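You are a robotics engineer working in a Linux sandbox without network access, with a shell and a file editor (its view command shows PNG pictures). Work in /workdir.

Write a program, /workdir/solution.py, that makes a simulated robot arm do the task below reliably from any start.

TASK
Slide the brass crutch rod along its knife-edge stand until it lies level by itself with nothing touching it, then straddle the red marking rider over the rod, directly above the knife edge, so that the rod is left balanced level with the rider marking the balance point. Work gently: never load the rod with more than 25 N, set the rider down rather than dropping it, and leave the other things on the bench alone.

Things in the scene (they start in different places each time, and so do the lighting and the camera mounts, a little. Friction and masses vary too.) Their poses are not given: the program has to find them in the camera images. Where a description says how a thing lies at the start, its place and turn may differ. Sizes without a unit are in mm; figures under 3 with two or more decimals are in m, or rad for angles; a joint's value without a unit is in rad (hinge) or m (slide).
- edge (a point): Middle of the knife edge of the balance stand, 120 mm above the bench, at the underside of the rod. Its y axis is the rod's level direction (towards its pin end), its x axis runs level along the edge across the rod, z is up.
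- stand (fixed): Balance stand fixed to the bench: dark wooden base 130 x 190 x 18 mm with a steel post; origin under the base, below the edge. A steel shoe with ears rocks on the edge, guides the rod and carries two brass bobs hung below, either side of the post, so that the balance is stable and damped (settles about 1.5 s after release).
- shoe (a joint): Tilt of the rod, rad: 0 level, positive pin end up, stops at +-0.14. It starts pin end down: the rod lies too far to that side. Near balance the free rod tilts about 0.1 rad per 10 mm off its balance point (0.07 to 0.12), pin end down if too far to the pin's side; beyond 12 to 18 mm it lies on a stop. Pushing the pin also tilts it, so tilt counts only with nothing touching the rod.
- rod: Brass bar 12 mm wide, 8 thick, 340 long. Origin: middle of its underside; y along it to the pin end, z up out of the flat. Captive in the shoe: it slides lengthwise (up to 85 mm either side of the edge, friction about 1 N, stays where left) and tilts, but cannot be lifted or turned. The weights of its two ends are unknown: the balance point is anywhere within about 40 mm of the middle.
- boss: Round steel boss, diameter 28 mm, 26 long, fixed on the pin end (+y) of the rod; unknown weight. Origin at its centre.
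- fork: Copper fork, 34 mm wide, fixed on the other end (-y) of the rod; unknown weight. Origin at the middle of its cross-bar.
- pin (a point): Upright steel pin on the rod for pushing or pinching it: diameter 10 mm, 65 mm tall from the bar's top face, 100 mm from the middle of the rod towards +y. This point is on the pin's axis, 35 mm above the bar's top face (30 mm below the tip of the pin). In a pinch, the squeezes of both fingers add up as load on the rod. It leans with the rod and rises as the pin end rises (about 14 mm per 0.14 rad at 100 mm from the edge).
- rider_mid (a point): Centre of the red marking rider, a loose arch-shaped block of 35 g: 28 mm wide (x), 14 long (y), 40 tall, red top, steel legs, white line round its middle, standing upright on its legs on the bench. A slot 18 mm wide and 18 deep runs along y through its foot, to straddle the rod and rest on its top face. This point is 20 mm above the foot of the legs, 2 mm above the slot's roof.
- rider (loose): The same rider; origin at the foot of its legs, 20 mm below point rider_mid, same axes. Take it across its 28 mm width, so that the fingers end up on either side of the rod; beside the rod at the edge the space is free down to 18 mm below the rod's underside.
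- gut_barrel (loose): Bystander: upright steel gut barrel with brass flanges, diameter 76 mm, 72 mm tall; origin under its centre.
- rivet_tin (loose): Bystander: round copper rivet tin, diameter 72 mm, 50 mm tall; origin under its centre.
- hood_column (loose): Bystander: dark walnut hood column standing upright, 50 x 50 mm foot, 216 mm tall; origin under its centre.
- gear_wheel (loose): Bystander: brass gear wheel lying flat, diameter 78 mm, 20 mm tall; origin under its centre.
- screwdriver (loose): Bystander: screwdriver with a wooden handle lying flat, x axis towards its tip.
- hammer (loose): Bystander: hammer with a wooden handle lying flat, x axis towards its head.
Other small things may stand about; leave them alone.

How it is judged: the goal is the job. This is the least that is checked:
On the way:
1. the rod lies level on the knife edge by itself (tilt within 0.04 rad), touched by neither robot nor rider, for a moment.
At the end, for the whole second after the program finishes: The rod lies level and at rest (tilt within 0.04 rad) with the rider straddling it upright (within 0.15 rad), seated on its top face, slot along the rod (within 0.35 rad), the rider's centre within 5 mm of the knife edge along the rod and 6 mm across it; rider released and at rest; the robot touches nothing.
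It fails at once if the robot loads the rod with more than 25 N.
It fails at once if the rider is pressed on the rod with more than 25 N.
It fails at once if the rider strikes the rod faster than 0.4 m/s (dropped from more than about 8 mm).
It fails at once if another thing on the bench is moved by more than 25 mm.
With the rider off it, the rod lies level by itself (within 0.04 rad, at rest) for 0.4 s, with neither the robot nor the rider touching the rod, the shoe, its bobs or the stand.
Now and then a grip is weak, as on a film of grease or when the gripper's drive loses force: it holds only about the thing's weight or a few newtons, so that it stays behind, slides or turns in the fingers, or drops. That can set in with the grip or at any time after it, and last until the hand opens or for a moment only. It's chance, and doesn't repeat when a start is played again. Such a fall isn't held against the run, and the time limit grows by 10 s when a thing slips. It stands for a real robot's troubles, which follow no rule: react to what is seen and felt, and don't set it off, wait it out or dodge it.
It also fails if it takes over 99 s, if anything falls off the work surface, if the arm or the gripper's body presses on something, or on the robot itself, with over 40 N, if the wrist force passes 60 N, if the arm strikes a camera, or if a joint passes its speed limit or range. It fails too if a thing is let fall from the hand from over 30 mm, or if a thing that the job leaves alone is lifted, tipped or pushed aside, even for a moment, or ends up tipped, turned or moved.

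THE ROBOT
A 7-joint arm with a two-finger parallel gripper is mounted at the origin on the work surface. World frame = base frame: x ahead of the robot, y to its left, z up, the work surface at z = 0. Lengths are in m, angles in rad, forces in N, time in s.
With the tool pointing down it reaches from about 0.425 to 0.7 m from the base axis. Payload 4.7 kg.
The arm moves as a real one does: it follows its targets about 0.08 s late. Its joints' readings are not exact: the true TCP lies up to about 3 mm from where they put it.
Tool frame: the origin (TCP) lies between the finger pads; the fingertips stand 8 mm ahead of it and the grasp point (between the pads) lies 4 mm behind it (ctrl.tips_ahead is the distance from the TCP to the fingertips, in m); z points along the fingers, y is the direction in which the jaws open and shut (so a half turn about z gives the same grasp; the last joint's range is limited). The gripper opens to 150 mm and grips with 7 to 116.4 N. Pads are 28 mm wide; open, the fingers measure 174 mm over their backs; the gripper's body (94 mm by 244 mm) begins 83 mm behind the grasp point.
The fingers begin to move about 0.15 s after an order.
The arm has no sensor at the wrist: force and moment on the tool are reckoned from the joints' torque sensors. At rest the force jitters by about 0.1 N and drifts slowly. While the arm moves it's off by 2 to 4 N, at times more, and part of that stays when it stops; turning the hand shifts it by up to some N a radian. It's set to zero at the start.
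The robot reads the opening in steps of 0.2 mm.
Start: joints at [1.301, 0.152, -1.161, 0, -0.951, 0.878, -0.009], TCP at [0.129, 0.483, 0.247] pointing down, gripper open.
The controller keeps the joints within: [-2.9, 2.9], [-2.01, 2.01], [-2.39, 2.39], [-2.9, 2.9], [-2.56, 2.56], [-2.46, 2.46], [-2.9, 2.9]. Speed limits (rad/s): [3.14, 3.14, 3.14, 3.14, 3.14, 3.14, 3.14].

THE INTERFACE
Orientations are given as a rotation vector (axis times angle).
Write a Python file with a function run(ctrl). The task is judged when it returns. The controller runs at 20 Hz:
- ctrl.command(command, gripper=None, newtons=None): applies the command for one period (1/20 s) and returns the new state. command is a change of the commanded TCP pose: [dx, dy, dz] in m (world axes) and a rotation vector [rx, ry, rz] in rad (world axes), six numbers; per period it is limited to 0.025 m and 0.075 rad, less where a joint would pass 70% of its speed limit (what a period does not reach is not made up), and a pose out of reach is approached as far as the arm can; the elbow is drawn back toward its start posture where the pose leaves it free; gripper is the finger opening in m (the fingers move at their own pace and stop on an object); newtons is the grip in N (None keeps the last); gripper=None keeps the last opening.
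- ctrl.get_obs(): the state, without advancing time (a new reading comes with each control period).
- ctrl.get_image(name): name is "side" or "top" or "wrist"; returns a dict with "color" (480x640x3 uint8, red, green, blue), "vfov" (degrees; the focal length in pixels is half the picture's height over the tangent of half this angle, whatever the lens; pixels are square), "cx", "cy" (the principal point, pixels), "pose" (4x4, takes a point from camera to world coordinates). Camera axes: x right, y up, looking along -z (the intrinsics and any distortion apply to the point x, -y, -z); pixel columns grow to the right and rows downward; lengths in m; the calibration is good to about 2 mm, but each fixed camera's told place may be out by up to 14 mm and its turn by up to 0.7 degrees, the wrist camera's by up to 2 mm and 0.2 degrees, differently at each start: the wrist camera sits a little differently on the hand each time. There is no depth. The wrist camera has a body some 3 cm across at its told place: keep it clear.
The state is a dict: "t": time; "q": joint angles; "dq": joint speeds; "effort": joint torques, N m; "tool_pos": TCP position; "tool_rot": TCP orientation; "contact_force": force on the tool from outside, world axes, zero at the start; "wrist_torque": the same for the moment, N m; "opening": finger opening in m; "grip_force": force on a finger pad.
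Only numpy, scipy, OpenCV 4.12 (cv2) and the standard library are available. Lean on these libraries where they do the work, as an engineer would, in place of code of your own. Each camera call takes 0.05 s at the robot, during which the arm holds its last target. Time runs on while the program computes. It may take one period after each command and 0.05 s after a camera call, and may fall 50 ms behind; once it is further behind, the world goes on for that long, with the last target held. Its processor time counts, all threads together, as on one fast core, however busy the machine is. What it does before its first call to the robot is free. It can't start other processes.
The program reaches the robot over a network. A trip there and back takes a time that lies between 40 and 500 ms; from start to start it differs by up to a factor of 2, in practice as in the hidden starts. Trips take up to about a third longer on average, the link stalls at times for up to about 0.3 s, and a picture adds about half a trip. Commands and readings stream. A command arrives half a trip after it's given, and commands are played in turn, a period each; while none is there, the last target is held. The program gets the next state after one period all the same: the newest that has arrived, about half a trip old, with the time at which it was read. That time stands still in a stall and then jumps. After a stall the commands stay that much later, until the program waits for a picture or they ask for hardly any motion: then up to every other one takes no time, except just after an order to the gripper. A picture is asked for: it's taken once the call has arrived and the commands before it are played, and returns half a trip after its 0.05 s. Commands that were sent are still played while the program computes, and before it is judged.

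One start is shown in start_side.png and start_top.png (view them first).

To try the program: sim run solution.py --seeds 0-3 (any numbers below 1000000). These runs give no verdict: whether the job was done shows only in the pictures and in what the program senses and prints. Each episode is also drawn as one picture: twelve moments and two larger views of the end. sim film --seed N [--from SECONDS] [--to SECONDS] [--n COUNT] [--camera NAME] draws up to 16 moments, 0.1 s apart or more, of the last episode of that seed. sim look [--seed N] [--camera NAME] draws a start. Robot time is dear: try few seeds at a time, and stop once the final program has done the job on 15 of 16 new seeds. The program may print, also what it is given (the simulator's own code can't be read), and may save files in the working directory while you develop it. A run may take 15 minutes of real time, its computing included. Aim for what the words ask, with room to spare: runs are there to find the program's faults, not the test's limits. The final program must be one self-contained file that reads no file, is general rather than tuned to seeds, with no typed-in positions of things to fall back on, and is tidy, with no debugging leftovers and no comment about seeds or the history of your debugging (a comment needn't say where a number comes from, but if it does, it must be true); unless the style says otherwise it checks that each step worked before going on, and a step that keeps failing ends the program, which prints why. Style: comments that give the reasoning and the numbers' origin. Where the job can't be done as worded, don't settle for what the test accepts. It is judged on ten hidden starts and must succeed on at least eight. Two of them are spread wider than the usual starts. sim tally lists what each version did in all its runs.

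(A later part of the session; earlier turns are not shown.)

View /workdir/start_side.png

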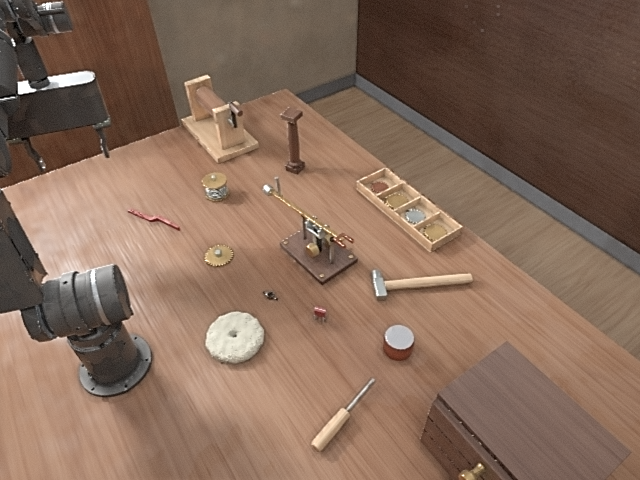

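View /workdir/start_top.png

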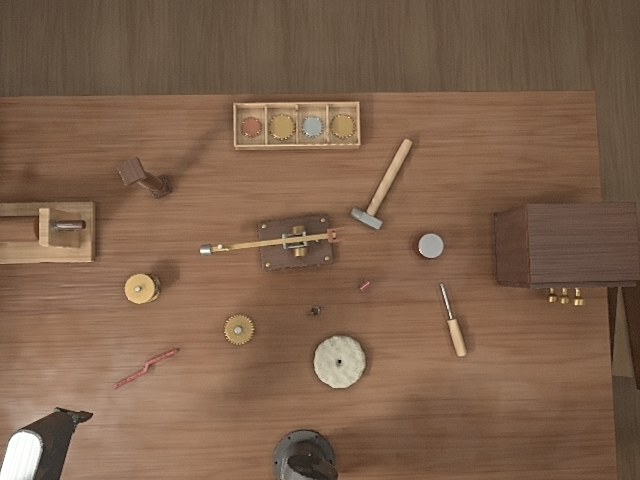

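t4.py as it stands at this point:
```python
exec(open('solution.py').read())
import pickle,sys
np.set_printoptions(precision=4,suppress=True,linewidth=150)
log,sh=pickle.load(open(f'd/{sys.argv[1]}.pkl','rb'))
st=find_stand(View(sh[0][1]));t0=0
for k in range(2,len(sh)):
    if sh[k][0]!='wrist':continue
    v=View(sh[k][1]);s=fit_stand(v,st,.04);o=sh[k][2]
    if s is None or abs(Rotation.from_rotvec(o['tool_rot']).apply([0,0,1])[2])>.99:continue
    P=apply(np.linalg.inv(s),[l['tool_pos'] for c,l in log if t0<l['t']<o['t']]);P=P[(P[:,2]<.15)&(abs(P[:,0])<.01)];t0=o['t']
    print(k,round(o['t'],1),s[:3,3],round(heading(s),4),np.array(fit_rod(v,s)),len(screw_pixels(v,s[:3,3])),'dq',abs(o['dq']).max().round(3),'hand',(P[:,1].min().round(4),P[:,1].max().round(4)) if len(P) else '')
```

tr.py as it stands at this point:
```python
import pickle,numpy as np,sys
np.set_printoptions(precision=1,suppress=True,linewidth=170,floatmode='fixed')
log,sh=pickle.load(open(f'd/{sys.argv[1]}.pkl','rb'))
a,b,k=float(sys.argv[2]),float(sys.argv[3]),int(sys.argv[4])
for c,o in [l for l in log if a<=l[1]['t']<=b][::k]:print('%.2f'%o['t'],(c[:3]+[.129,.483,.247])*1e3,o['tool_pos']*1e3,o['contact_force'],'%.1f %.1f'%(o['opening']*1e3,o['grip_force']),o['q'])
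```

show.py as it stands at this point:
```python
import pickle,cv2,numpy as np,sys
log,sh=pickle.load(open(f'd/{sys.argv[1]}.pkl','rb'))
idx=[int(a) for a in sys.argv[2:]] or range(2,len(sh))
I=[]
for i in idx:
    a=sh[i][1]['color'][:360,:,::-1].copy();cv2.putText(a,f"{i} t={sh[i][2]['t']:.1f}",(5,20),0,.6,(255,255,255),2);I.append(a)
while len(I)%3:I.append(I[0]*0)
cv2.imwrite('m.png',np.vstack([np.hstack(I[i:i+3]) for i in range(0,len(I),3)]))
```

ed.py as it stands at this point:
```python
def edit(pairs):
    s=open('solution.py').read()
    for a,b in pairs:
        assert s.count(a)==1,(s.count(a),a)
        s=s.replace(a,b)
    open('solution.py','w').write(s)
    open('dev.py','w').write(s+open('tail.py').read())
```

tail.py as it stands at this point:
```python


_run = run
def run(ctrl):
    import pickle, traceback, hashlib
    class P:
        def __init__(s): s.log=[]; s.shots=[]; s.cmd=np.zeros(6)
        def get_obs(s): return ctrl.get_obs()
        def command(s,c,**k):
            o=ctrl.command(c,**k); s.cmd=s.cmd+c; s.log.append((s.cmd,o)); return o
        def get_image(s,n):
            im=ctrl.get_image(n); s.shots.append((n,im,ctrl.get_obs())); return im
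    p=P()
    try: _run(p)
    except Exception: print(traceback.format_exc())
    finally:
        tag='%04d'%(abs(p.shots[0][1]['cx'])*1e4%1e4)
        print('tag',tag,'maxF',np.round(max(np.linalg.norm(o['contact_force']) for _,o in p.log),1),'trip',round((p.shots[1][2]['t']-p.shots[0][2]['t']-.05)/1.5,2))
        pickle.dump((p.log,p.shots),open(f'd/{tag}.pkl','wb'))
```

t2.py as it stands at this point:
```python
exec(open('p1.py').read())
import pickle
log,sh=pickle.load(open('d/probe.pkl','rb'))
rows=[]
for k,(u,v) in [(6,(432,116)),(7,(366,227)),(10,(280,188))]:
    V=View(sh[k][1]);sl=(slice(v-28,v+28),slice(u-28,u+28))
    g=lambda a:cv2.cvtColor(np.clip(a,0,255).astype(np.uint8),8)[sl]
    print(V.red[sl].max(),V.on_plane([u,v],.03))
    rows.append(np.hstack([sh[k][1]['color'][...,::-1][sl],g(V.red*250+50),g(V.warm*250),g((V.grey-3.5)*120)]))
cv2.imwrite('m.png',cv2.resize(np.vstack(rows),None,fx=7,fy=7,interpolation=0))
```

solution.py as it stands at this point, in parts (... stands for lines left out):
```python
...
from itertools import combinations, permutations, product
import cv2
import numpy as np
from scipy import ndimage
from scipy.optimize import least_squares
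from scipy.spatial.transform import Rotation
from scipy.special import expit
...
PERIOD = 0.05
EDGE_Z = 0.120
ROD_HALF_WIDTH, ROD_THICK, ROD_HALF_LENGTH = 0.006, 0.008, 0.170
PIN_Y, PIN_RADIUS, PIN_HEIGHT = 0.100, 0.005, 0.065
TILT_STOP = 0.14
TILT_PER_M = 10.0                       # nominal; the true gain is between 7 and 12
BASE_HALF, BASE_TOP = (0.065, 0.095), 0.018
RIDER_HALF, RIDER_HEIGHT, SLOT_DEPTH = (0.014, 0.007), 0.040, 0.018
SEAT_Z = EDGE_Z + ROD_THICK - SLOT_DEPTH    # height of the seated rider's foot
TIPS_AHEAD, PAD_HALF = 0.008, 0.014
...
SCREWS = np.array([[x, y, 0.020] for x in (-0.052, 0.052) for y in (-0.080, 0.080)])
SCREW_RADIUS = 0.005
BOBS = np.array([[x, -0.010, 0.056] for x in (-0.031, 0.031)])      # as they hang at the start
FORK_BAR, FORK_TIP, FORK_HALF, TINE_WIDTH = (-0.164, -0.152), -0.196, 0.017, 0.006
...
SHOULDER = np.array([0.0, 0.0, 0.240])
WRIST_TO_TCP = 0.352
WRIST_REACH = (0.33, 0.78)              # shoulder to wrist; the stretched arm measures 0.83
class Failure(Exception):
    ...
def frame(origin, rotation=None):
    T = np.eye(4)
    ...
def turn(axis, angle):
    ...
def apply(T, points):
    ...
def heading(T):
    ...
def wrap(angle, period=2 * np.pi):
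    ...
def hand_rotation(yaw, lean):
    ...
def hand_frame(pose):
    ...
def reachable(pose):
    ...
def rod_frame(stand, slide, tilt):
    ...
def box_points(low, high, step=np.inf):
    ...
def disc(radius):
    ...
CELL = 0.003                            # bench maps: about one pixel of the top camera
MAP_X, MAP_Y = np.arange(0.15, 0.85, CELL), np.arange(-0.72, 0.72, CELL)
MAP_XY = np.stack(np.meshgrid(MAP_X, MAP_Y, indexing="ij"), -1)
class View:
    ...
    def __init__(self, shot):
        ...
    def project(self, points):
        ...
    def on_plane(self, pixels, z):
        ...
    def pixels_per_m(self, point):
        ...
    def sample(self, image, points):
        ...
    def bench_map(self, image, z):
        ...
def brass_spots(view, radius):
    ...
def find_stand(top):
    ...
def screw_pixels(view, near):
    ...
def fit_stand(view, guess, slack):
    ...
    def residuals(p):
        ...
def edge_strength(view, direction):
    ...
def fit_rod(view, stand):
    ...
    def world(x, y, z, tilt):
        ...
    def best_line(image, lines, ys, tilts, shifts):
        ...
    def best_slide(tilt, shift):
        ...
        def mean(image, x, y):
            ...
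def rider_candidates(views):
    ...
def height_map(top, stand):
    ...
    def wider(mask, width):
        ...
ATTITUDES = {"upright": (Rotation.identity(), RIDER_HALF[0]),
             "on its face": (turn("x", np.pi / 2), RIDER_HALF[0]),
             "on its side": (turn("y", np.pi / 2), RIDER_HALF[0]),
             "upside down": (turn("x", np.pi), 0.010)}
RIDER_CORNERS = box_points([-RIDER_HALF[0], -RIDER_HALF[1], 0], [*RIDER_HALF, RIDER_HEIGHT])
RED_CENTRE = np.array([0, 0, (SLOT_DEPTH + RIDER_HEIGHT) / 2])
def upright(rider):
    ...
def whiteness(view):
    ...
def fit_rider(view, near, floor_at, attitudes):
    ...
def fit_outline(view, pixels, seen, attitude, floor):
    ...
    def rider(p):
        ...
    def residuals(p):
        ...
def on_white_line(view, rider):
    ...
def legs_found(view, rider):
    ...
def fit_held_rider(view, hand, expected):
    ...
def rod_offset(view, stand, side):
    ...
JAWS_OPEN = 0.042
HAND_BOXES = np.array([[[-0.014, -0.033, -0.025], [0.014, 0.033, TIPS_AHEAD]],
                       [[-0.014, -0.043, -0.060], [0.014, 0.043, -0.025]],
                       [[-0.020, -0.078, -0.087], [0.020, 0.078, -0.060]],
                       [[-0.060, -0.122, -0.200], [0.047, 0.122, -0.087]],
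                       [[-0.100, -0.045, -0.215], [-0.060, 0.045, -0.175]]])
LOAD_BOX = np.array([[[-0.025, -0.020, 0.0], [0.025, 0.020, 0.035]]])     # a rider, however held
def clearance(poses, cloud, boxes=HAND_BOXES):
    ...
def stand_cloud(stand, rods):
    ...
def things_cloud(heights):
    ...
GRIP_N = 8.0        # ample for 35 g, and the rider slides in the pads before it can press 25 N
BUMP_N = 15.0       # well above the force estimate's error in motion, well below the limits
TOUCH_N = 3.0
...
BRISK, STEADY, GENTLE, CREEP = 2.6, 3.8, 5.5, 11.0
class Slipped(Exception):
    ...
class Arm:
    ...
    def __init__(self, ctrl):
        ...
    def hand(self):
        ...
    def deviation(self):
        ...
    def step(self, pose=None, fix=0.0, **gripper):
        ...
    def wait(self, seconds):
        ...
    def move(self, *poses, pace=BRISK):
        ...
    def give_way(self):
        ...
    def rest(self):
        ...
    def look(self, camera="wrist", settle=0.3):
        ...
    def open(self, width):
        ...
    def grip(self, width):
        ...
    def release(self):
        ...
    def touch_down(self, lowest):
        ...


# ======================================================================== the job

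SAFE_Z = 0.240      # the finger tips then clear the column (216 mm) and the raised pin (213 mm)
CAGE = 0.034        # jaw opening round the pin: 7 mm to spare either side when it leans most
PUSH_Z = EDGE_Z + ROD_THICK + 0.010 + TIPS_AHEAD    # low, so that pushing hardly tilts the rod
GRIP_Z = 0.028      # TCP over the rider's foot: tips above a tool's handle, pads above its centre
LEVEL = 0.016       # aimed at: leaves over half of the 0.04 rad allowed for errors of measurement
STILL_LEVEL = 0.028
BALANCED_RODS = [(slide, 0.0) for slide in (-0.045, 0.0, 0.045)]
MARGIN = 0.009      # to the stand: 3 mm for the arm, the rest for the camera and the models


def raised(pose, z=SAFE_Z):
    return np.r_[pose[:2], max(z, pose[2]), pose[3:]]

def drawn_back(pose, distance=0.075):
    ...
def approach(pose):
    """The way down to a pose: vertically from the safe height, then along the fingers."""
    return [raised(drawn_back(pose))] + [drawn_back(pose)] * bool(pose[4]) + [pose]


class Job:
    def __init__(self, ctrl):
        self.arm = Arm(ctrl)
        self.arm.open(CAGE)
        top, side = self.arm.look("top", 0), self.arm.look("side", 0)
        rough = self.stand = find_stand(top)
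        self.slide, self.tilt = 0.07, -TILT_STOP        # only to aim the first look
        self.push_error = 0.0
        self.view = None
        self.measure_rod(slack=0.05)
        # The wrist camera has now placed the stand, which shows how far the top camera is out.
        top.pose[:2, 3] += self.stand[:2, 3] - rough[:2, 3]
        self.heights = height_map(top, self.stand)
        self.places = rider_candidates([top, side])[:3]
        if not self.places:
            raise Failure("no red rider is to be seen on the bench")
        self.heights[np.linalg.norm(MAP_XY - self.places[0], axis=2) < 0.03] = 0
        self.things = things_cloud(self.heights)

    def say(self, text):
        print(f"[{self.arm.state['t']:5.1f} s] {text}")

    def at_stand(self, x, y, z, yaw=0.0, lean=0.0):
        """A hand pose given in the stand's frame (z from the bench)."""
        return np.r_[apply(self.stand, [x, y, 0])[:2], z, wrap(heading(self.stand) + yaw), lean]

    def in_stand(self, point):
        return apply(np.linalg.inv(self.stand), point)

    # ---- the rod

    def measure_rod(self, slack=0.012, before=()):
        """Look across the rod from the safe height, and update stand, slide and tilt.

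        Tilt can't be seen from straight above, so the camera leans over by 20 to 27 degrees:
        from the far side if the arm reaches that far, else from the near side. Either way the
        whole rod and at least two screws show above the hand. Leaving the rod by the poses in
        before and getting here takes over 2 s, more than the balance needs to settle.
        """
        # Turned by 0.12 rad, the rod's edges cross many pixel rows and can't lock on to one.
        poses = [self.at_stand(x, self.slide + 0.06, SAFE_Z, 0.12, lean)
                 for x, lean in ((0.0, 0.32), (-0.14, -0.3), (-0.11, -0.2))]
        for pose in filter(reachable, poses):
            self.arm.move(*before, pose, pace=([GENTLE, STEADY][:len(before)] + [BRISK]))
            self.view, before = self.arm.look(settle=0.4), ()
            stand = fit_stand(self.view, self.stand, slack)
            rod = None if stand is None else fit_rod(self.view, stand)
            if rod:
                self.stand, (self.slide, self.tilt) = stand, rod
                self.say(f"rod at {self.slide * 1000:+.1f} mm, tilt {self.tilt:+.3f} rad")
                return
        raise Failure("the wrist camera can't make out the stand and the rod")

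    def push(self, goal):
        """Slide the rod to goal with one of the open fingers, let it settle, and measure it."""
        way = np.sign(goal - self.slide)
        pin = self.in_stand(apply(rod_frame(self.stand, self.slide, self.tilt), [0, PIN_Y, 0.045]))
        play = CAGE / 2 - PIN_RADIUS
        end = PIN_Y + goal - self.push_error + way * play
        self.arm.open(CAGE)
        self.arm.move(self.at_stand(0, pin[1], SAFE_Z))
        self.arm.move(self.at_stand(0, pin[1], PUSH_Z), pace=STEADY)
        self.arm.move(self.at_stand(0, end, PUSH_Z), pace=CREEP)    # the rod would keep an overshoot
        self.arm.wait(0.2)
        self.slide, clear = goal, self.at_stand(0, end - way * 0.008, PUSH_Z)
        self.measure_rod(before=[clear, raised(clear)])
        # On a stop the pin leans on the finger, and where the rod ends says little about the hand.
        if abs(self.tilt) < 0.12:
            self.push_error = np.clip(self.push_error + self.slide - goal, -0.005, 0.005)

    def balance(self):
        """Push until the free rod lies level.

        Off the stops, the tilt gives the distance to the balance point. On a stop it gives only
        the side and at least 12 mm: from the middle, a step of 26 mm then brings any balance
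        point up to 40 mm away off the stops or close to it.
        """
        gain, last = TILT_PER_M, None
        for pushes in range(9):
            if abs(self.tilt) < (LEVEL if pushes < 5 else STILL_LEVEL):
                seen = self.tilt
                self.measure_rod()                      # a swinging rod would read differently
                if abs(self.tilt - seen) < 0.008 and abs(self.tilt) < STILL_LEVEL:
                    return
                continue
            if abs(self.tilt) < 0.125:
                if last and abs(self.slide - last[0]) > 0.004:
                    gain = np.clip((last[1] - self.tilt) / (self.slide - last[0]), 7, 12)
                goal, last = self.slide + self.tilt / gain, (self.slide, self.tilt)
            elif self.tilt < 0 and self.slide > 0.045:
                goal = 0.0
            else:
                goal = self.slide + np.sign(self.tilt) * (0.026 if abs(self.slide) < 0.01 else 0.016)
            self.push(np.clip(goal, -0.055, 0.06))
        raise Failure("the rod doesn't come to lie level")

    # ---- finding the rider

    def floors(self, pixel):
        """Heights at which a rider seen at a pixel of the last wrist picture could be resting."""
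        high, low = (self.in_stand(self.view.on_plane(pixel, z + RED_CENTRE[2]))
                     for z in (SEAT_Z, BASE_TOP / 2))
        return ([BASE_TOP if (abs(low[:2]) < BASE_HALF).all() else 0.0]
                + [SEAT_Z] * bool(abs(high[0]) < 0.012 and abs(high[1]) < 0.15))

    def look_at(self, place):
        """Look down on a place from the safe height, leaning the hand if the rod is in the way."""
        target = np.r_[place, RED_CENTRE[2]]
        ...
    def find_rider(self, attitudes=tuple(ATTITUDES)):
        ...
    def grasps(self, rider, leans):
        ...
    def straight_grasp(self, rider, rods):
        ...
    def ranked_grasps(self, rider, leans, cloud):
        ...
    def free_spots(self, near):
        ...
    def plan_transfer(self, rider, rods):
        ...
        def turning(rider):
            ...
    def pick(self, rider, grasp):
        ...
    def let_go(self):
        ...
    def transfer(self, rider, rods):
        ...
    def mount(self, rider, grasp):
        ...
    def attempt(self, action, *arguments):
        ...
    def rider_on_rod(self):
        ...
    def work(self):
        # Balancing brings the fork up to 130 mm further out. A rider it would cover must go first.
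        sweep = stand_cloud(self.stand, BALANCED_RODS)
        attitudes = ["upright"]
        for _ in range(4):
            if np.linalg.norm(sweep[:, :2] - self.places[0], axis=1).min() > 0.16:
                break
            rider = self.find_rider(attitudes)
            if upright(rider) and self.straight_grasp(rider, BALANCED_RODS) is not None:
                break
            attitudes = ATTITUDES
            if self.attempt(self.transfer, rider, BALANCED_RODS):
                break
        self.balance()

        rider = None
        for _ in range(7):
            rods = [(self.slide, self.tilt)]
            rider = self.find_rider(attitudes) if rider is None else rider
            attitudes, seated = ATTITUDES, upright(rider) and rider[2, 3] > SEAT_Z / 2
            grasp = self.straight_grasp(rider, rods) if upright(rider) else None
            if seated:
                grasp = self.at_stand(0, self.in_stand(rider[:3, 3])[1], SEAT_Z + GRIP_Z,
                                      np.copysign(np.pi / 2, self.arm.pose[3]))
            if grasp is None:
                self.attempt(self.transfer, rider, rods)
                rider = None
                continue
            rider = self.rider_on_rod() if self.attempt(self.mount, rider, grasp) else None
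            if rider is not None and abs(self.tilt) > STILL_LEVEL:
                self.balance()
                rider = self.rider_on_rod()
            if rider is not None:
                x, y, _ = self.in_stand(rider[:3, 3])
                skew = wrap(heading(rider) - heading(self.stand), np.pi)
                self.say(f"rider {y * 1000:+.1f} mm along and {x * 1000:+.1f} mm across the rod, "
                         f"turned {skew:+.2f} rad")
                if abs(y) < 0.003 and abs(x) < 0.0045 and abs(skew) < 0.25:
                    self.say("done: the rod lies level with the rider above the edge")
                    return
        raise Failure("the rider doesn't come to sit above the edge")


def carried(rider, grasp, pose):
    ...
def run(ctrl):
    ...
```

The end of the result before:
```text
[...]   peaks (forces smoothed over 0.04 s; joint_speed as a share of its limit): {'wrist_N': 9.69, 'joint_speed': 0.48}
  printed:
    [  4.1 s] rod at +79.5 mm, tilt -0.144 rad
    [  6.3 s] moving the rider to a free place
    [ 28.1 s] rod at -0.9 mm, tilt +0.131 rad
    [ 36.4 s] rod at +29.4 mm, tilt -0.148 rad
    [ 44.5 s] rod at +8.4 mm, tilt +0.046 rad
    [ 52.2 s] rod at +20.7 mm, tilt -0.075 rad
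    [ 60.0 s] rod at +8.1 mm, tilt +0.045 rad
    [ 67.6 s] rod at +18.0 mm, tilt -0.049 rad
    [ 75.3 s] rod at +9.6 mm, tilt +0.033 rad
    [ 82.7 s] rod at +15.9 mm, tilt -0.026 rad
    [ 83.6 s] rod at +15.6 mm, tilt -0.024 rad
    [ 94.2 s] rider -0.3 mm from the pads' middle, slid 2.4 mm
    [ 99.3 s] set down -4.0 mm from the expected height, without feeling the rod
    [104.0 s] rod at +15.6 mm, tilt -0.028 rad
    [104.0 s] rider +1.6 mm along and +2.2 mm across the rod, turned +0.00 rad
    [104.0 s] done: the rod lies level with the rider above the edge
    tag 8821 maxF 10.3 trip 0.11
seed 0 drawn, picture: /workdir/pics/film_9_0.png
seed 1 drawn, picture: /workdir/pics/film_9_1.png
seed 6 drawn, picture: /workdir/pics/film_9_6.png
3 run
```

```bash
cd /workdir; sed -i "s/abs(p.shots\[0\]\[1\]\['cx'\])\*1e4%1e4/abs(p.shots[0][1]['pose'][0,3])*1e6%1e4/" tail.py; python3 t4.py 8821 | sed 's/np.float64//g'; python3 tr.py 8821 46.5 51 2 | cut -c1-78; echo;python3 tr.py 8821 54 58.5 2 | cut -c1-78; echo; python3 tr.py 8821 96.5 100 2 | cut -c1-78;  python3 show.py 8821 2 3 4 5 6 12 13 14 15 16; sim film --seed 6 --from 47 --to 50.2 --n 12 --camera wrist
```

View /workdir/m.png

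```text
2 4.1 [ 0.6565 -0.1249  0.0004] -0.0955 [ 0.0795 -0.144 ] 3 dq 0.003 hand 
4 28.1 [ 0.6564 -0.1242  0.0008] -0.0932 [-0.0009  0.131 ] 2 dq 0.004 hand ((0.0877), (0.1842))
5 36.4 [ 0.6566 -0.1246  0.0006] -0.0952 [ 0.0294 -0.148 ] 3 dq 0.004 hand ((0.0929), (0.1379))
6 44.5 [ 0.6566 -0.1244  0.0008] -0.0948 [0.0084 0.046 ] 2 dq 0.008 hand ((0.1001), (0.1353))
7 52.2 [ 0.6567 -0.1244  0.0005] -0.0948 [ 0.0207 -0.075 ] 2 dq 0.004 hand ((0.1062), (0.1299))
8 60.0 [ 0.6566 -0.1244  0.0004] -0.0952 [0.0081 0.045 ] 2 dq 0.004 hand ((0.0987), (0.1244))
9 67.6 [ 0.6565 -0.1244  0.0005] -0.0952 [ 0.018 -0.049] 2 dq 0.005 hand ((0.1061), (0.1271))
10 75.3 [ 0.6565 -0.1244  0.0005] -0.0951 [0.0096 0.033 ] 2 dq 0.005 hand ((0.0985), (0.1205))
11 82.7 [ 0.6565 -0.1244  0.0005] -0.0958 [ 0.0159 -0.026 ] 2 dq 0.006 hand ((0.1081), (0.1252))
12 83.6 [ 0.6567 -0.1246  0.0004] -0.0949 [ 0.0156 -0.024 ] 2 dq 0.008 hand 
16 104.0 [ 0.6566 -0.1244  0.0002] -0.0958 [ 0.0156 -0.028 ] 2 dq 0.01 hand ((0.0012), (0.0014))
46.50 [666.5 -18.6 190.7] [667.5 -18.3 214.0] [-0.4 -2.5  1.7] 34.0 0.0 [-0.0 
46.60 [666.5 -18.6 176.1] [667.6 -18.3 200.2] [ 1.4 -3.3  1.4] 34.0 0.0 [-0.0 
46.70 [666.5 -18.6 163.4] [667.2 -18.2 184.8] [-0.2 -2.3  1.1] 34.0 0.0 [-0.0 
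46.80 [666.5 -18.6 154.0] [666.4 -18.2 170.2] [ 0.5 -4.2  0.7] 34.0 0.0 [-0.0 
46.90 [666.5 -18.6 148.5] [666.0 -18.2 158.1] [ 1.1 -4.1 -0.2] 34.0 0.0 [-0.0 
47.00 [666.5 -18.6 146.5] [666.1 -18.2 150.3] [-0.1 -4.6  0.4] 34.0 0.0 [-0.0 
47.10 [666.5 -18.6 146.4] [666.3 -18.2 146.5] [ 0.3 -2.7 -0.5] 34.0 0.0 [-0.0 
47.20 [666.6 -18.5 146.4] [666.5 -18.2 145.8] [ 0.4 -3.4 -0.2] 34.0 0.0 [-0.0 
47.30 [666.6 -18.2 146.4] [666.8 -18.6 146.3] [ 1.4 -3.3 -0.3] 34.0 0.0 [-0.0 
47.40 [666.6 -17.6 146.4] [666.9 -18.6 146.3] [ 1.4 -2.7  0.3] 34.0 0.0 [-0.0 
47.50 [666.7 -16.5 146.4] [667.0 -18.6 146.3] [ 1.3 -3.3  0.5] 34.0 0.0 [-0.0 
47.60 [666.9 -14.9 146.4] [667.1 -18.1 146.3] [ 1.3 -4.1  0.5] 34.0 0.0 [-0.0 
47.70 [667.1 -12.9 146.4] [667.1 -16.9 146.3] [ 1.8 -4.9  1.0] 34.0 0.0 [-0.0 
47.80 [667.3 -10.5 146.4] [667.2 -15.0 146.3] [ 1.4 -4.7  0.3] 34.0 0.0 [-0.0 
47.90 [667.6  -8.0 146.4] [667.2 -12.6 146.3] [ 1.0 -5.4  1.2] 34.0 0.0 [-0.0 
48.00 [667.8  -5.4 146.4] [667.3 -10.0 146.3] [ 1.2 -4.3  0.3] 34.0 0.0 [-0.0 
48.10 [668.0  -2.8 146.4] [667.3  -7.3 146.3] [ 0.3 -3.7  0.0] 34.0 0.0 [-0.0 
48.20 [668.3  -0.5 146.4] [667.2  -5.4 146.1] [ 0.7 -3.8  1.0] 34.0 0.3 [-0.0 
48.30 [668.5   1.5 146.4] [667.4  -4.8 145.7] [ 0.1 -4.6  0.3] 34.0 0.5 [-0.0 
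48.40 [668.6   3.0 146.4] [667.6  -2.8 145.6] [ 1.6 -5.7  0.8] 34.0 0.8 [-0.0 
48.50 [668.7   4.2 146.4] [667.8   0.6 145.7] [-0.8 -4.1 -0.6] 34.0 0.6 [-0.0 
48.60 [668.8   4.8 146.4] [668.0   2.6 145.7] [-0.5 -4.1 -0.6] 34.0 0.6 [-0.0 
48.70 [668.8   5.1 146.4] [668.2   4.0 145.7] [-0.3 -4.5 -1.2] 34.0 0.6 [-0.0 
48.80 [668.8   5.1 146.4] [668.2   4.7 145.8] [ 0.0 -5.6 -0.7] 34.0 0.6 [ 0.0 
48.90 [668.8   5.1 146.4] [668.2   5.0 145.8] [ 1.2 -5.9 -1.4] 34.0 0.6 [ 0.0 
49.00 [668.8   5.1 146.4] [668.2   5.0 145.9] [ 1.2 -5.4 -1.9] 34.0 0.6 [ 0.0 
49.10 [668.8   4.6 146.4] [668.2   5.0 145.9] [ 1.1 -5.1 -1.9] 34.0 0.6 [ 0.0 
49.20 [668.5   2.5 146.4] [668.2   5.0 145.9] [ 1.1 -5.4 -1.6] 34.0 0.6 [ 0.0 
49.30 [668.3  -0.5 146.4] [668.2   5.0 145.9] [ 1.2 -5.3 -1.9] 34.0 0.5 [ 0.0 
49.40 [668.1  -2.5 146.4] [668.0   4.6 145.9] [-0.0 -3.7 -1.5] 34.0 0.0 [-0.0 
49.50 [668.0  -2.9 147.5] [668.4   3.4 145.8] [ 0.5 -3.7 -0.2] 34.0 0.0 [-0.0 
49.60 [668.0  -2.9 151.7] [668.5   1.6 145.8] [ 0.8 -3.1 -0.7] 34.0 0.0 [-0.0 
49.70 [668.0  -2.9 159.8] [668.2  -0.5 145.8] [ 1.2 -2.5 -2.0] 34.0 0.0 [-0.0 
49.80 [668.0  -2.9 171.5] [667.5  -2.0 150.0] [-0.6 -1.5 -2.7] 34.0 0.0 [-0.0 
49.90 [668.0  -2.9 185.6] [667.7  -2.9 159.9] [ 0.5 -2.5 -2.1] 34.0 0.0 [-0.0 
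50.00 [668.0  -2.9 200.7] [667.9  -3.1 173.4] [-0.2 -3.1 -1.3] 34.0 0.0 [-0.0 
50.10 [668.0  -2.9 214.9] [668.3  -3.2 190.0] [ 1.1 -2.2 -1.1] 34.0 0.0 [-0.0 
50.20 [668.0  -2.9 226.6] [668.6  -3.2 207.6] [ 1.2 -3.8 -0.0] 34.0 0.0 [-0.0 
50.30 [667.9  -2.9 234.8] [667.8  -3.2 221.6] [ 2.0 -3.5 -0.5] 34.0 0.0 [-0.0 
50.40 [665.9  -3.4 239.2] [666.5  -3.2 232.3] [ 0.9 -2.3  0.7] 34.0 0.0 [-0.0 
50.50 [660.0  -4.8 240.3] [666.0  -3.2 238.5] [ 1.1 -2.5  0.3] 34.0 0.0 [-0.0 
50.60 [649.3  -7.5 240.4] [666.0  -3.4 238.6] [ 2.0 -2.8 -1.9] 34.0 0.0 [-0.0 
50.70 [634.0 -11.3 240.4] [663.0  -4.9 240.4] [ 3.3 -2.8  1.5] 34.0 0.0 [-0.0 
50.80 [615.4 -15.9 240.4] [651.0  -7.3 240.7] [ 4.0 -1.5  0.3] 34.0 0.0 [-0.0 
50.90 [594.9 -20.9 240.4] [634.3 -11.1 241.7] [ 3.2 -3.1 -0.1] 34.0 0.0 [-0.0 
51.00 [574.6 -25.9 240.4] [612.0 -16.1 242.3] [ 1.9 -1.9 -0.3] 34.0 0.0 [-0.0 

54.02 [668.3  -0.9 219.2] [669.6  -0.3 237.0] [ 0.1 -2.4  2.6] 34.0 0.0 [-0.0 
54.12 [668.3  -0.9 205.7] [669.3  -0.3 225.6] [ 0.6 -2.0  1.1] 34.0 0.0 [-0.0 
54.23 [668.3  -0.9 190.7] [669.6  -0.6 214.1] [ 1.0 -2.2  1.7] 34.0 0.0 [-0.0 
54.33 [668.3  -0.9 176.1] [669.7  -0.6 200.3] [ 0.4 -2.6  1.1] 34.0 0.0 [-0.0 
54.42 [668.3  -0.9 163.4] [669.3  -0.6 185.0] [ 1.2 -2.6  2.2] 34.0 0.0 [-0.0 
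54.52 [668.3  -0.9 154.0] [668.6  -0.6 170.4] [ 1.0 -2.5  1.3] 34.0 0.0 [-0.0 
54.62 [668.3  -0.9 148.5] [667.7  -0.6 158.2] [ 1.7 -2.8  0.5] 34.0 0.0 [-0.0 
54.73 [668.3  -0.9 146.5] [667.9  -0.5 150.4] [ 0.6 -3.8  1.6] 34.0 0.0 [-0.0 
54.83 [668.3  -0.9 146.4] [668.1  -0.6 146.6] [ 0.5 -4.8  0.2] 34.0 0.0 [-0.0 
54.92 [668.3  -1.0 146.4] [668.3  -0.8 145.8] [-0.2 -4.1  1.6] 34.0 0.0 [-0.0 
55.02 [668.3  -1.2 146.4] [668.6  -1.0 146.3] [ 0.3 -3.5  1.0] 34.0 0.0 [-0.0 
55.12 [668.2  -1.9 146.4] [668.8  -1.1 146.3] [ 0.0 -3.1  1.3] 34.0 0.0 [-0.0 
55.23 [668.1  -3.0 146.4] [668.9  -1.0 146.4] [ 0.6 -3.6  0.3] 34.0 0.0 [-0.0 
55.33 [668.0  -4.6 146.4] [669.1  -1.0 146.3] [ 0.9 -3.6  0.2] 34.0 0.0 [-0.0 
55.42 [667.8  -6.6 146.4] [668.9  -1.1 145.9] [ 0.9 -3.0  0.4] 34.0 0.0 [-0.0 
55.52 [667.6  -8.9 146.4] [668.8  -1.8 145.8] [ 0.9 -3.7 -0.3] 34.0 0.0 [-0.0 
55.62 [667.3 -11.5 146.4] [668.5  -3.1 146.3] [ 0.9 -2.9 -0.3] 34.0 0.0 [-0.0 
55.73 [667.1 -14.2 146.4] [667.9  -5.1 146.1] [ 0.6 -1.7  0.4] 34.0 0.0 [-0.0 
55.83 [666.8 -16.9 146.4] [667.5  -7.7 146.0] [-0.1 -2.3 -0.0] 34.0 0.0 [-0.0 
55.92 [666.6 -19.3 146.4] [667.2 -11.9 146.0] [-0.6 -1.4  0.9] 34.0 0.0 [-0.0 
56.02 [666.4 -21.5 146.4] [666.8 -16.3 146.0] [-0.2 -0.6 -0.1] 34.0 0.0 [-0.0 
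56.12 [666.2 -23.3 146.4] [666.5 -18.9 146.1] [0.5 0.7 1.9] 34.0 0.8 [-0.0  0.
56.23 [666.1 -24.7 146.4] [666.3 -21.5 146.1] [ 0.8 -0.5  1.7] 34.0 0.8 [-0.0 
56.33 [666.0 -25.6 146.4] [666.0 -23.6 146.0] [ 0.9 -0.4  2.3] 34.0 0.7 [-0.0 
56.42 [666.0 -26.0 146.4] [665.9 -24.9 146.0] [1.4 0.4 1.8] 34.0 0.7 [-0.0  0.
56.52 [665.9 -26.2 146.4] [665.8 -25.7 146.0] [0.4 0.8 1.9] 34.0 0.7 [-0.0  0.
56.62 [665.9 -26.2 146.4] [665.8 -26.1 145.9] [0.1 0.6 2.0] 34.0 0.7 [-0.0  0.
56.73 [665.9 -26.2 146.4] [665.8 -26.1 145.9] [0.2 0.6 1.7] 34.0 0.6 [-0.0  0.
56.83 [665.9 -26.2 146.4] [665.8 -26.1 145.9] [0.3 0.5 1.7] 34.0 0.7 [-0.0  0.
56.92 [666.0 -25.7 146.4] [665.8 -26.1 145.9] [0.5 0.6 1.8] 34.0 0.7 [-0.0  0.
57.02 [666.2 -23.5 146.4] [665.8 -26.1 145.9] [0.5 0.4 1.6] 34.0 0.7 [-0.0  0.
57.12 [666.5 -20.6 146.4] [665.8 -26.1 145.9] [0.5 0.4 1.6] 34.0 0.7 [-0.0  0.
57.23 [666.7 -18.6 146.4] [665.7 -25.7 145.7] [ 1.0 -1.1 -0.7] 34.0 0.0 [-0.0 
57.33 [666.7 -18.2 147.5] [665.7 -24.3 145.8] [ 0.8 -2.0 -1.0] 34.0 0.0 [-0.0 
57.42 [666.7 -18.2 151.7] [665.7 -22.3 145.6] [ 0.8 -3.7 -1.3] 34.0 0.0 [-0.0 
57.52 [666.7 -18.2 159.8] [665.7 -20.2 145.9] [ 1.0 -4.2 -0.5] 34.0 0.0 [-0.0 
57.62 [666.7 -18.2 171.5] [664.4 -18.7 150.9] [ 0.1 -3.6 -1.1] 34.0 0.0 [-0.0 
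57.73 [666.7 -18.2 185.6] [665.0 -17.9 161.5] [ 0.5 -3.5 -3.0] 34.0 0.0 [-0.0 
57.83 [666.7 -18.2 200.7] [665.9 -17.8 175.6] [ 1.8 -3.2 -0.4] 34.0 0.0 [-0.0 
57.92 [666.7 -18.2 214.9] [666.5 -17.8 191.7] [ 0.6 -1.9 -0.7] 34.0 0.0 [-0.0 
58.02 [666.7 -18.2 226.7] [666.4 -17.8 206.7] [ 0.0 -3.2 -0.1] 34.0 0.0 [-0.0 
58.12 [666.6 -18.2 234.9] [665.7 -17.8 220.4] [ 0.7 -2.6  0.9] 34.0 0.0 [-0.0 
58.23 [664.6 -18.5 239.2] [664.6 -17.8 231.2] [-0.1 -2.0 -0.3] 34.0 0.0 [-0.0 
58.33 [658.6 -19.3 240.3] [664.4 -17.8 237.4] [ 1.2 -2.6 -0.6] 34.0 0.0 [-0.0 
58.42 [647.8 -20.8 240.4] [664.4 -17.8 237.9] [ 1.6 -1.5 -1.2] 34.0 0.0 [-0.0 

96.54 [ 659.9 -123.6  145.1] [ 659.7 -123.5  145.5] [-1.6  0.3  0.1] 27.9 8.0 
96.64 [ 659.9 -123.6  144.9] [ 659.7 -123.5  144.6] [-1.8 -0.1 -1.2] 27.9 8.0 
96.74 [ 659.9 -123.6  144.8] [ 659.7 -123.5  144.1] [-1.7 -0.5 -0.9] 27.9 8.0 
96.84 [ 659.9 -123.6  144.4] [ 659.8 -123.5  144.0] [-2.0 -0.4 -0.6] 27.9 8.0 
96.94 [ 659.9 -123.6  143.9] [ 659.8 -123.5  143.9] [-1.3 -0.1 -0.5] 27.9 8.0 
97.04 [ 659.9 -123.6  143.4] [ 659.7 -123.5  143.4] [-0.6 -0.2 -0.8] 27.9 8.0 
97.14 [ 659.9 -123.6  143.0] [ 659.7 -123.5  143.0] [ 0.1 -1.0 -0.4] 27.9 8.0 
97.24 [ 659.9 -123.6  142.5] [ 659.7 -123.5  142.5] [ 0.3 -0.4  0.1] 27.9 8.0 
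97.34 [ 659.9 -123.6  142.0] [ 659.7 -123.5  142.1] [-0.5 -0.5 -0.5] 27.9 8.0 
97.44 [ 659.9 -123.6  141.6] [ 659.7 -123.5  141.6] [-1.4  0.2  0.1] 27.9 8.0 
97.54 [ 659.9 -123.6  141.1] [ 659.7 -123.5  141.2] [-0.9  0.1 -0.0] 27.9 8.0 
97.64 [ 659.9 -123.6  140.6] [ 659.7 -123.5  140.7] [-0.9  0.2 -0.1] 27.9 8.0 
97.74 [ 659.9 -123.6  140.1] [ 659.6 -123.5  140.3] [-1.3  0.4  0.5] 27.9 8.0 
97.84 [ 659.9 -123.6  139.7] [ 659.9 -123.5  140.0] [-0.5  0.9  1.2] 27.9 8.0 
97.94 [ 659.9 -123.6  139.2] [ 659.9 -123.5  139.5] [-0.7  1.0  1.4] 27.9 8.0 
98.04 [ 659.9 -123.6  138.7] [ 659.9 -123.5  139.1] [0.1 0.3 2.0] 27.9 8.0 [-0
98.05 [ 659.9 -123.6  138.3] [ 659.9 -123.5  139.0] [0.1 0.3 2.0] 27.9 8.0 [-0
98.05 [ 659.9 -123.6  137.8] [ 659.9 -123.5  139.0] [0.1 0.3 2.0] 27.9 8.0 [-0
98.34 [ 659.9 -123.6  137.3] [ 659.9 -123.5  138.3] [-0.8  0.9  2.5] 27.9 8.0 
98.44 [ 659.9 -123.6  136.9] [ 660.1 -123.6  138.2] [-0.5  0.8  1.8] 27.9 8.0 
98.54 [ 659.9 -123.6  136.4] [ 659.9 -123.5  137.6] [-0.1  0.1  1.1] 27.9 8.0 
98.64 [ 659.9 -123.6  135.9] [ 659.9 -123.5  137.4] [0.3 0.5 1.8] 27.9 8.0 [-0
98.74 [ 659.9 -123.6  135.5] [ 659.9 -123.5  136.9] [-0.9 -0.3  2.2] 27.9 8.0 
98.84 [ 659.9 -123.6  135.0] [ 659.9 -123.5  136.5] [-1.1 -0.2  1.5] 27.9 8.0 
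98.94 [ 659.9 -123.6  134.5] [ 659.9 -123.5  136.0] [-1.0 -0.2  1.7] 27.9 8.0 
99.04 [ 659.9 -123.6  134.4] [ 659.9 -123.5  135.6] [-1.7  0.1  2.6] 27.9 8.0 
99.14 [ 659.9 -123.6  134.4] [ 659.9 -123.5  135.1] [-1.0  0.3  3.5] 27.9 8.0 
99.24 [ 659.9 -123.6  134.4] [ 659.9 -123.5  134.7] [-1.0 -0.4  3.0] 27.9 8.0 
99.34 [ 659.9 -123.6  134.4] [ 659.9 -123.5  134.5] [-0.7 -0.2  2.9] 27.9 8.0 
99.44 [ 659.9 -123.6  134.4] [ 659.9 -123.5  134.5] [-0.6 -0.4  3.1] 27.9 8.0 
99.54 [ 659.9 -123.6  134.4] [ 659.9 -123.5  134.5] [-0.7 -0.3  2.8] 27.9 8.0 
99.64 [ 659.9 -123.6  134.4] [ 659.9 -123.5  134.4] [-1.1 -0.2  2.4] 30.5 0.0 
99.74 [ 659.9 -123.6  134.4] [ 659.8 -123.5  134.4] [-0.8  0.4  2.4] 40.4 0.0 
99.84 [ 659.9 -123.6  134.7] [ 659.8 -123.5  134.4] [-0.5  0.3  1.9] 41.9 0.0 
99.94 [ 659.9 -123.6  136.5] [ 659.9 -123.5  134.4] [-0.3  0.1  2.2] 41.9 0.0 
picture: /workdir/pics/part_1_6.png
```

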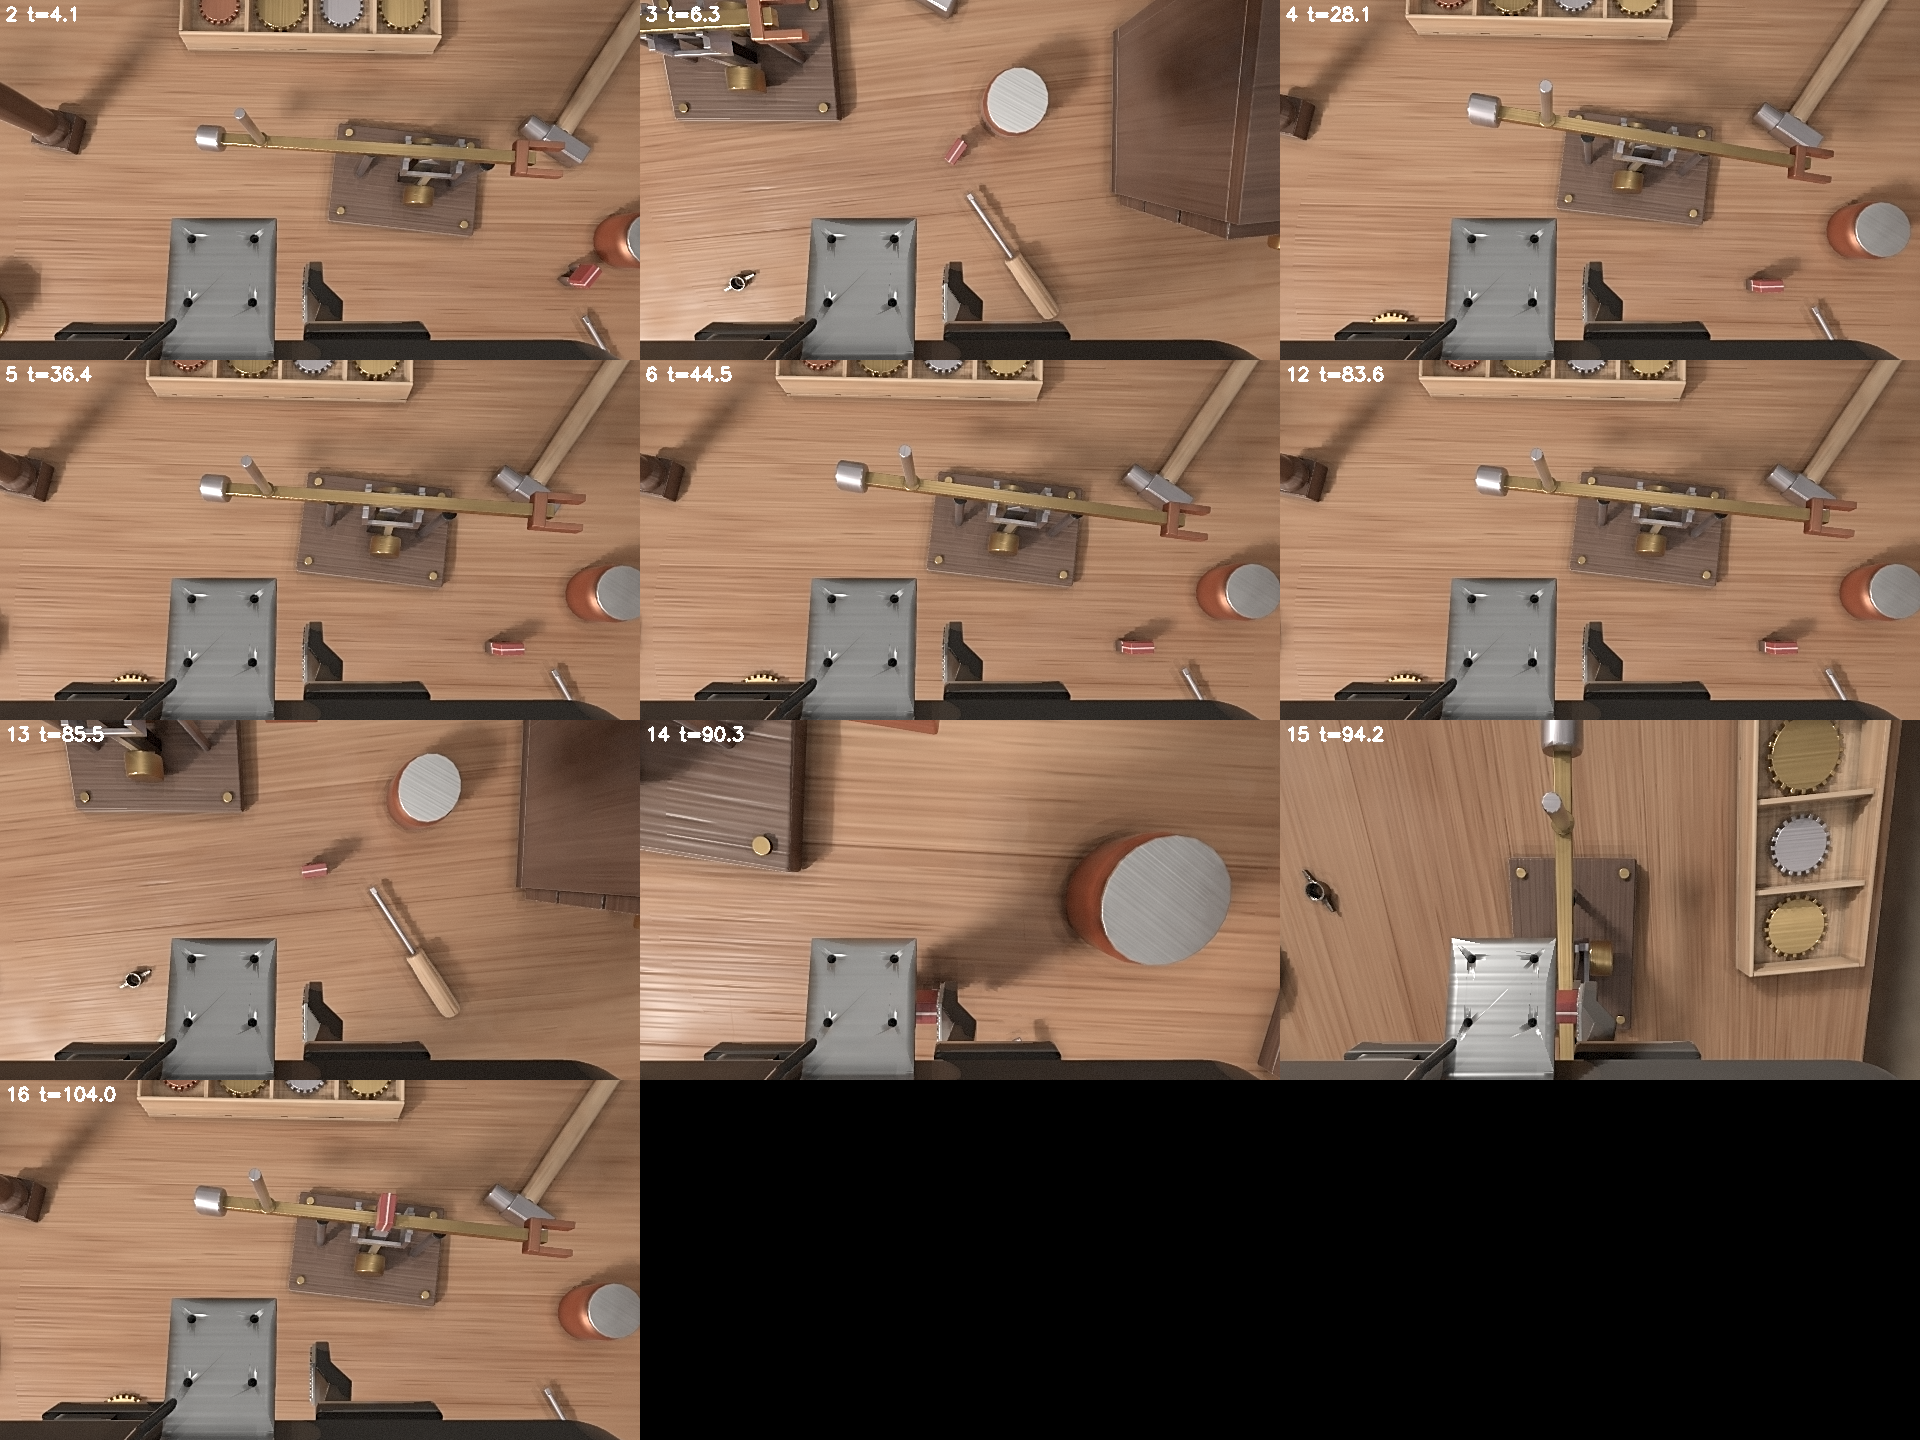

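```bash
cd /workdir; python3 - <<'E'
from ed import edit
s=open('solution.py').read()
a=s.index("    def push(self, goal)");b=s.index("    # ---- finding the rider")
edit([(s[a:b],'''    def push(self, goal):
        """Slide the rod to goal with one of the open fingers, let it settle, and measure it."""
        way = np.sign(goal - self.slide)
        pin = self.in_stand(apply(rod_frame(self.stand, self.slide, self.tilt), [0, PIN_Y, PAD_TOP]))
        # The pin leans towards the pushing finger and meets the top of its pad, where friction
        # keeps it leaning, so its foot runs ahead. In logged pushes the lean was kept up to the
        # 0.08 rad at which a rising rod meets the finger tips, and fell to 0.025 in long pushes.
        lean = abs(min(self.tilt, 0.08)) if abs(goal - self.slide) < 0.04 else 0.025
        end = PIN_Y + goal - self.push_error + way * (CAGE / 2 - PIN_RADIUS - lean * PAD_TOP)
        trust = 1.0 if abs(self.tilt) < ON_STOP else 0.5
        self.arm.open(CAGE)
        self.arm.move(self.at_stand(0, pin[1], SAFE_Z))
        self.arm.move(self.at_stand(0, pin[1], PUSH_Z), pace=STEADY)
        self.arm.move(self.at_stand(0, end, PUSH_Z), pace=CREEP)    # the rod would keep an overshoot
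        self.arm.wait(0.1)
        self.slide, clear = goal, self.at_stand(0, end - way * 0.008, PUSH_Z)
        self.measure_rod(before=[clear, raised(clear)])
        # What is left is mainly the wrist camera's offset, the same for both ways. A rod that
        # never left its stop kept more lean than was allowed for, and teaches nothing.
        if way * self.tilt < ON_STOP:
            self.push_error = np.clip(self.push_error + trust * (self.slide - goal), -0.004, 0.004)

    def balance(self):
        """Push until the free rod lies level.

        Off the stops, the tilt gives the distance to the balance point. On a stop it only says
        that the point is at least 12 mm further on, and the range left for it is halved.
        """
        low, high, gain, last = -0.042, 0.042, TILT_PER_M, None
        for tries in range(9):
            if abs(self.tilt) < (LEVEL if tries < 5 else LEVEL_ENOUGH):
                seen = self.tilt
                self.measure_rod()                      # a swinging rod would read differently
                if abs(self.tilt - seen) < 0.008 and abs(self.tilt) < LEVEL_ENOUGH:
                    return
                continue
            if abs(self.tilt) < ON_STOP:
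                if last and abs(self.slide - last[0]) > 0.004:
                    gain = np.clip((last[1] - self.tilt) / (self.slide - last[0]), 7, 12)
                goal, last = self.slide + self.tilt / gain, (self.slide, self.tilt)
            elif self.tilt > 0:
                low = max(low, self.slide + 0.012)
                goal = max((low + high) / 2, self.slide + 0.014)
            else:
                high = min(high, self.slide - 0.012)
                goal = min((low + high) / 2, self.slide - 0.014)
            self.push(np.clip(goal, -0.055, 0.06))
        raise Failure("the rod doesn't come to lie level")

'''),
("STILL_LEVEL = 0.028\n","LEVEL_ENOUGH = 0.026\nON_STOP = 0.133     # a tilt read as more than this may be the stop at 0.14\n"),
("abs(self.tilt) > STILL_LEVEL","abs(self.tilt) > LEVEL_ENOUGH"),
("GRIP_Z = 0.028 ","PAD_TOP = 0.045     # height over the edge at which a leaning pin is met; fitted to logged pushes\nGRIP_Z = 0.028 "),
])
E
cat > t7.py <<'E'
exec(open('solution.py').read())
import pickle,time
np.set_printoptions(precision=3,suppress=True,linewidth=150)
log,sh=pickle.load(open('d/probe.pkl','rb'))
J=Job.__new__(Job);J.arm=type('A',(),{})();J.arm.pose=np.array([.5,0,.24,-.38,0])
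top=View(sh[0][1]);r=find_stand(top);J.view=v=View(sh[6][1]);J.stand=fit_stand(v,r,.05);J.slide,J.tilt=fit_rod(v,J.stand)
top.pose[:2,3]+=J.stand[:2,3]-r[:2,3];J.heights=height_map(top,J.stand);J.things=things_cloud(J.heights)
rider=fit_rider(v,np.array([.52,-.1,.03]),J.floors,['upright']);print(J.in_stand(rider[:3,3]),heading(rider)-heading(J.stand))
cloud=stand_cloud(J.stand,[(J.slide,J.tilt)])
for p in J.grasps(rider,np.arange(-4,5)*np.pi/12):print(p,[round(clearance([p],cloud,HAND_BOXES[i:i+1]),3) for i in range(5)],round(clearance(approach(p)[1:],cloud),3),round(clearance(approach(p),cloud),3))
E
python3 t7.py | sed 's/np.float64//g'
```

```text
[ 0.015 -0.141 -0.001] 2.2916920424989558
[ 0.524 -0.103  0.028  0.34  -0.524] [(0.012), (0.023), (0.024), (-0.012), 0.05] -0.012 -0.012
[ 0.524 -0.103  0.028  0.34  -0.262] [(0.007), (0.021), (0.014), (-0.031), 0.05] -0.031 -0.031
[ 0.524 -0.103  0.028  0.34   0.   ] [(0.01), (0.018), (0.006), (-0.032), 0.05] -0.032 -0.032
[ 0.524 -0.103  0.028  0.34   0.262] [(0.012), (0.011), (-0.01), (-0.034), 0.05] -0.034 -0.034
```

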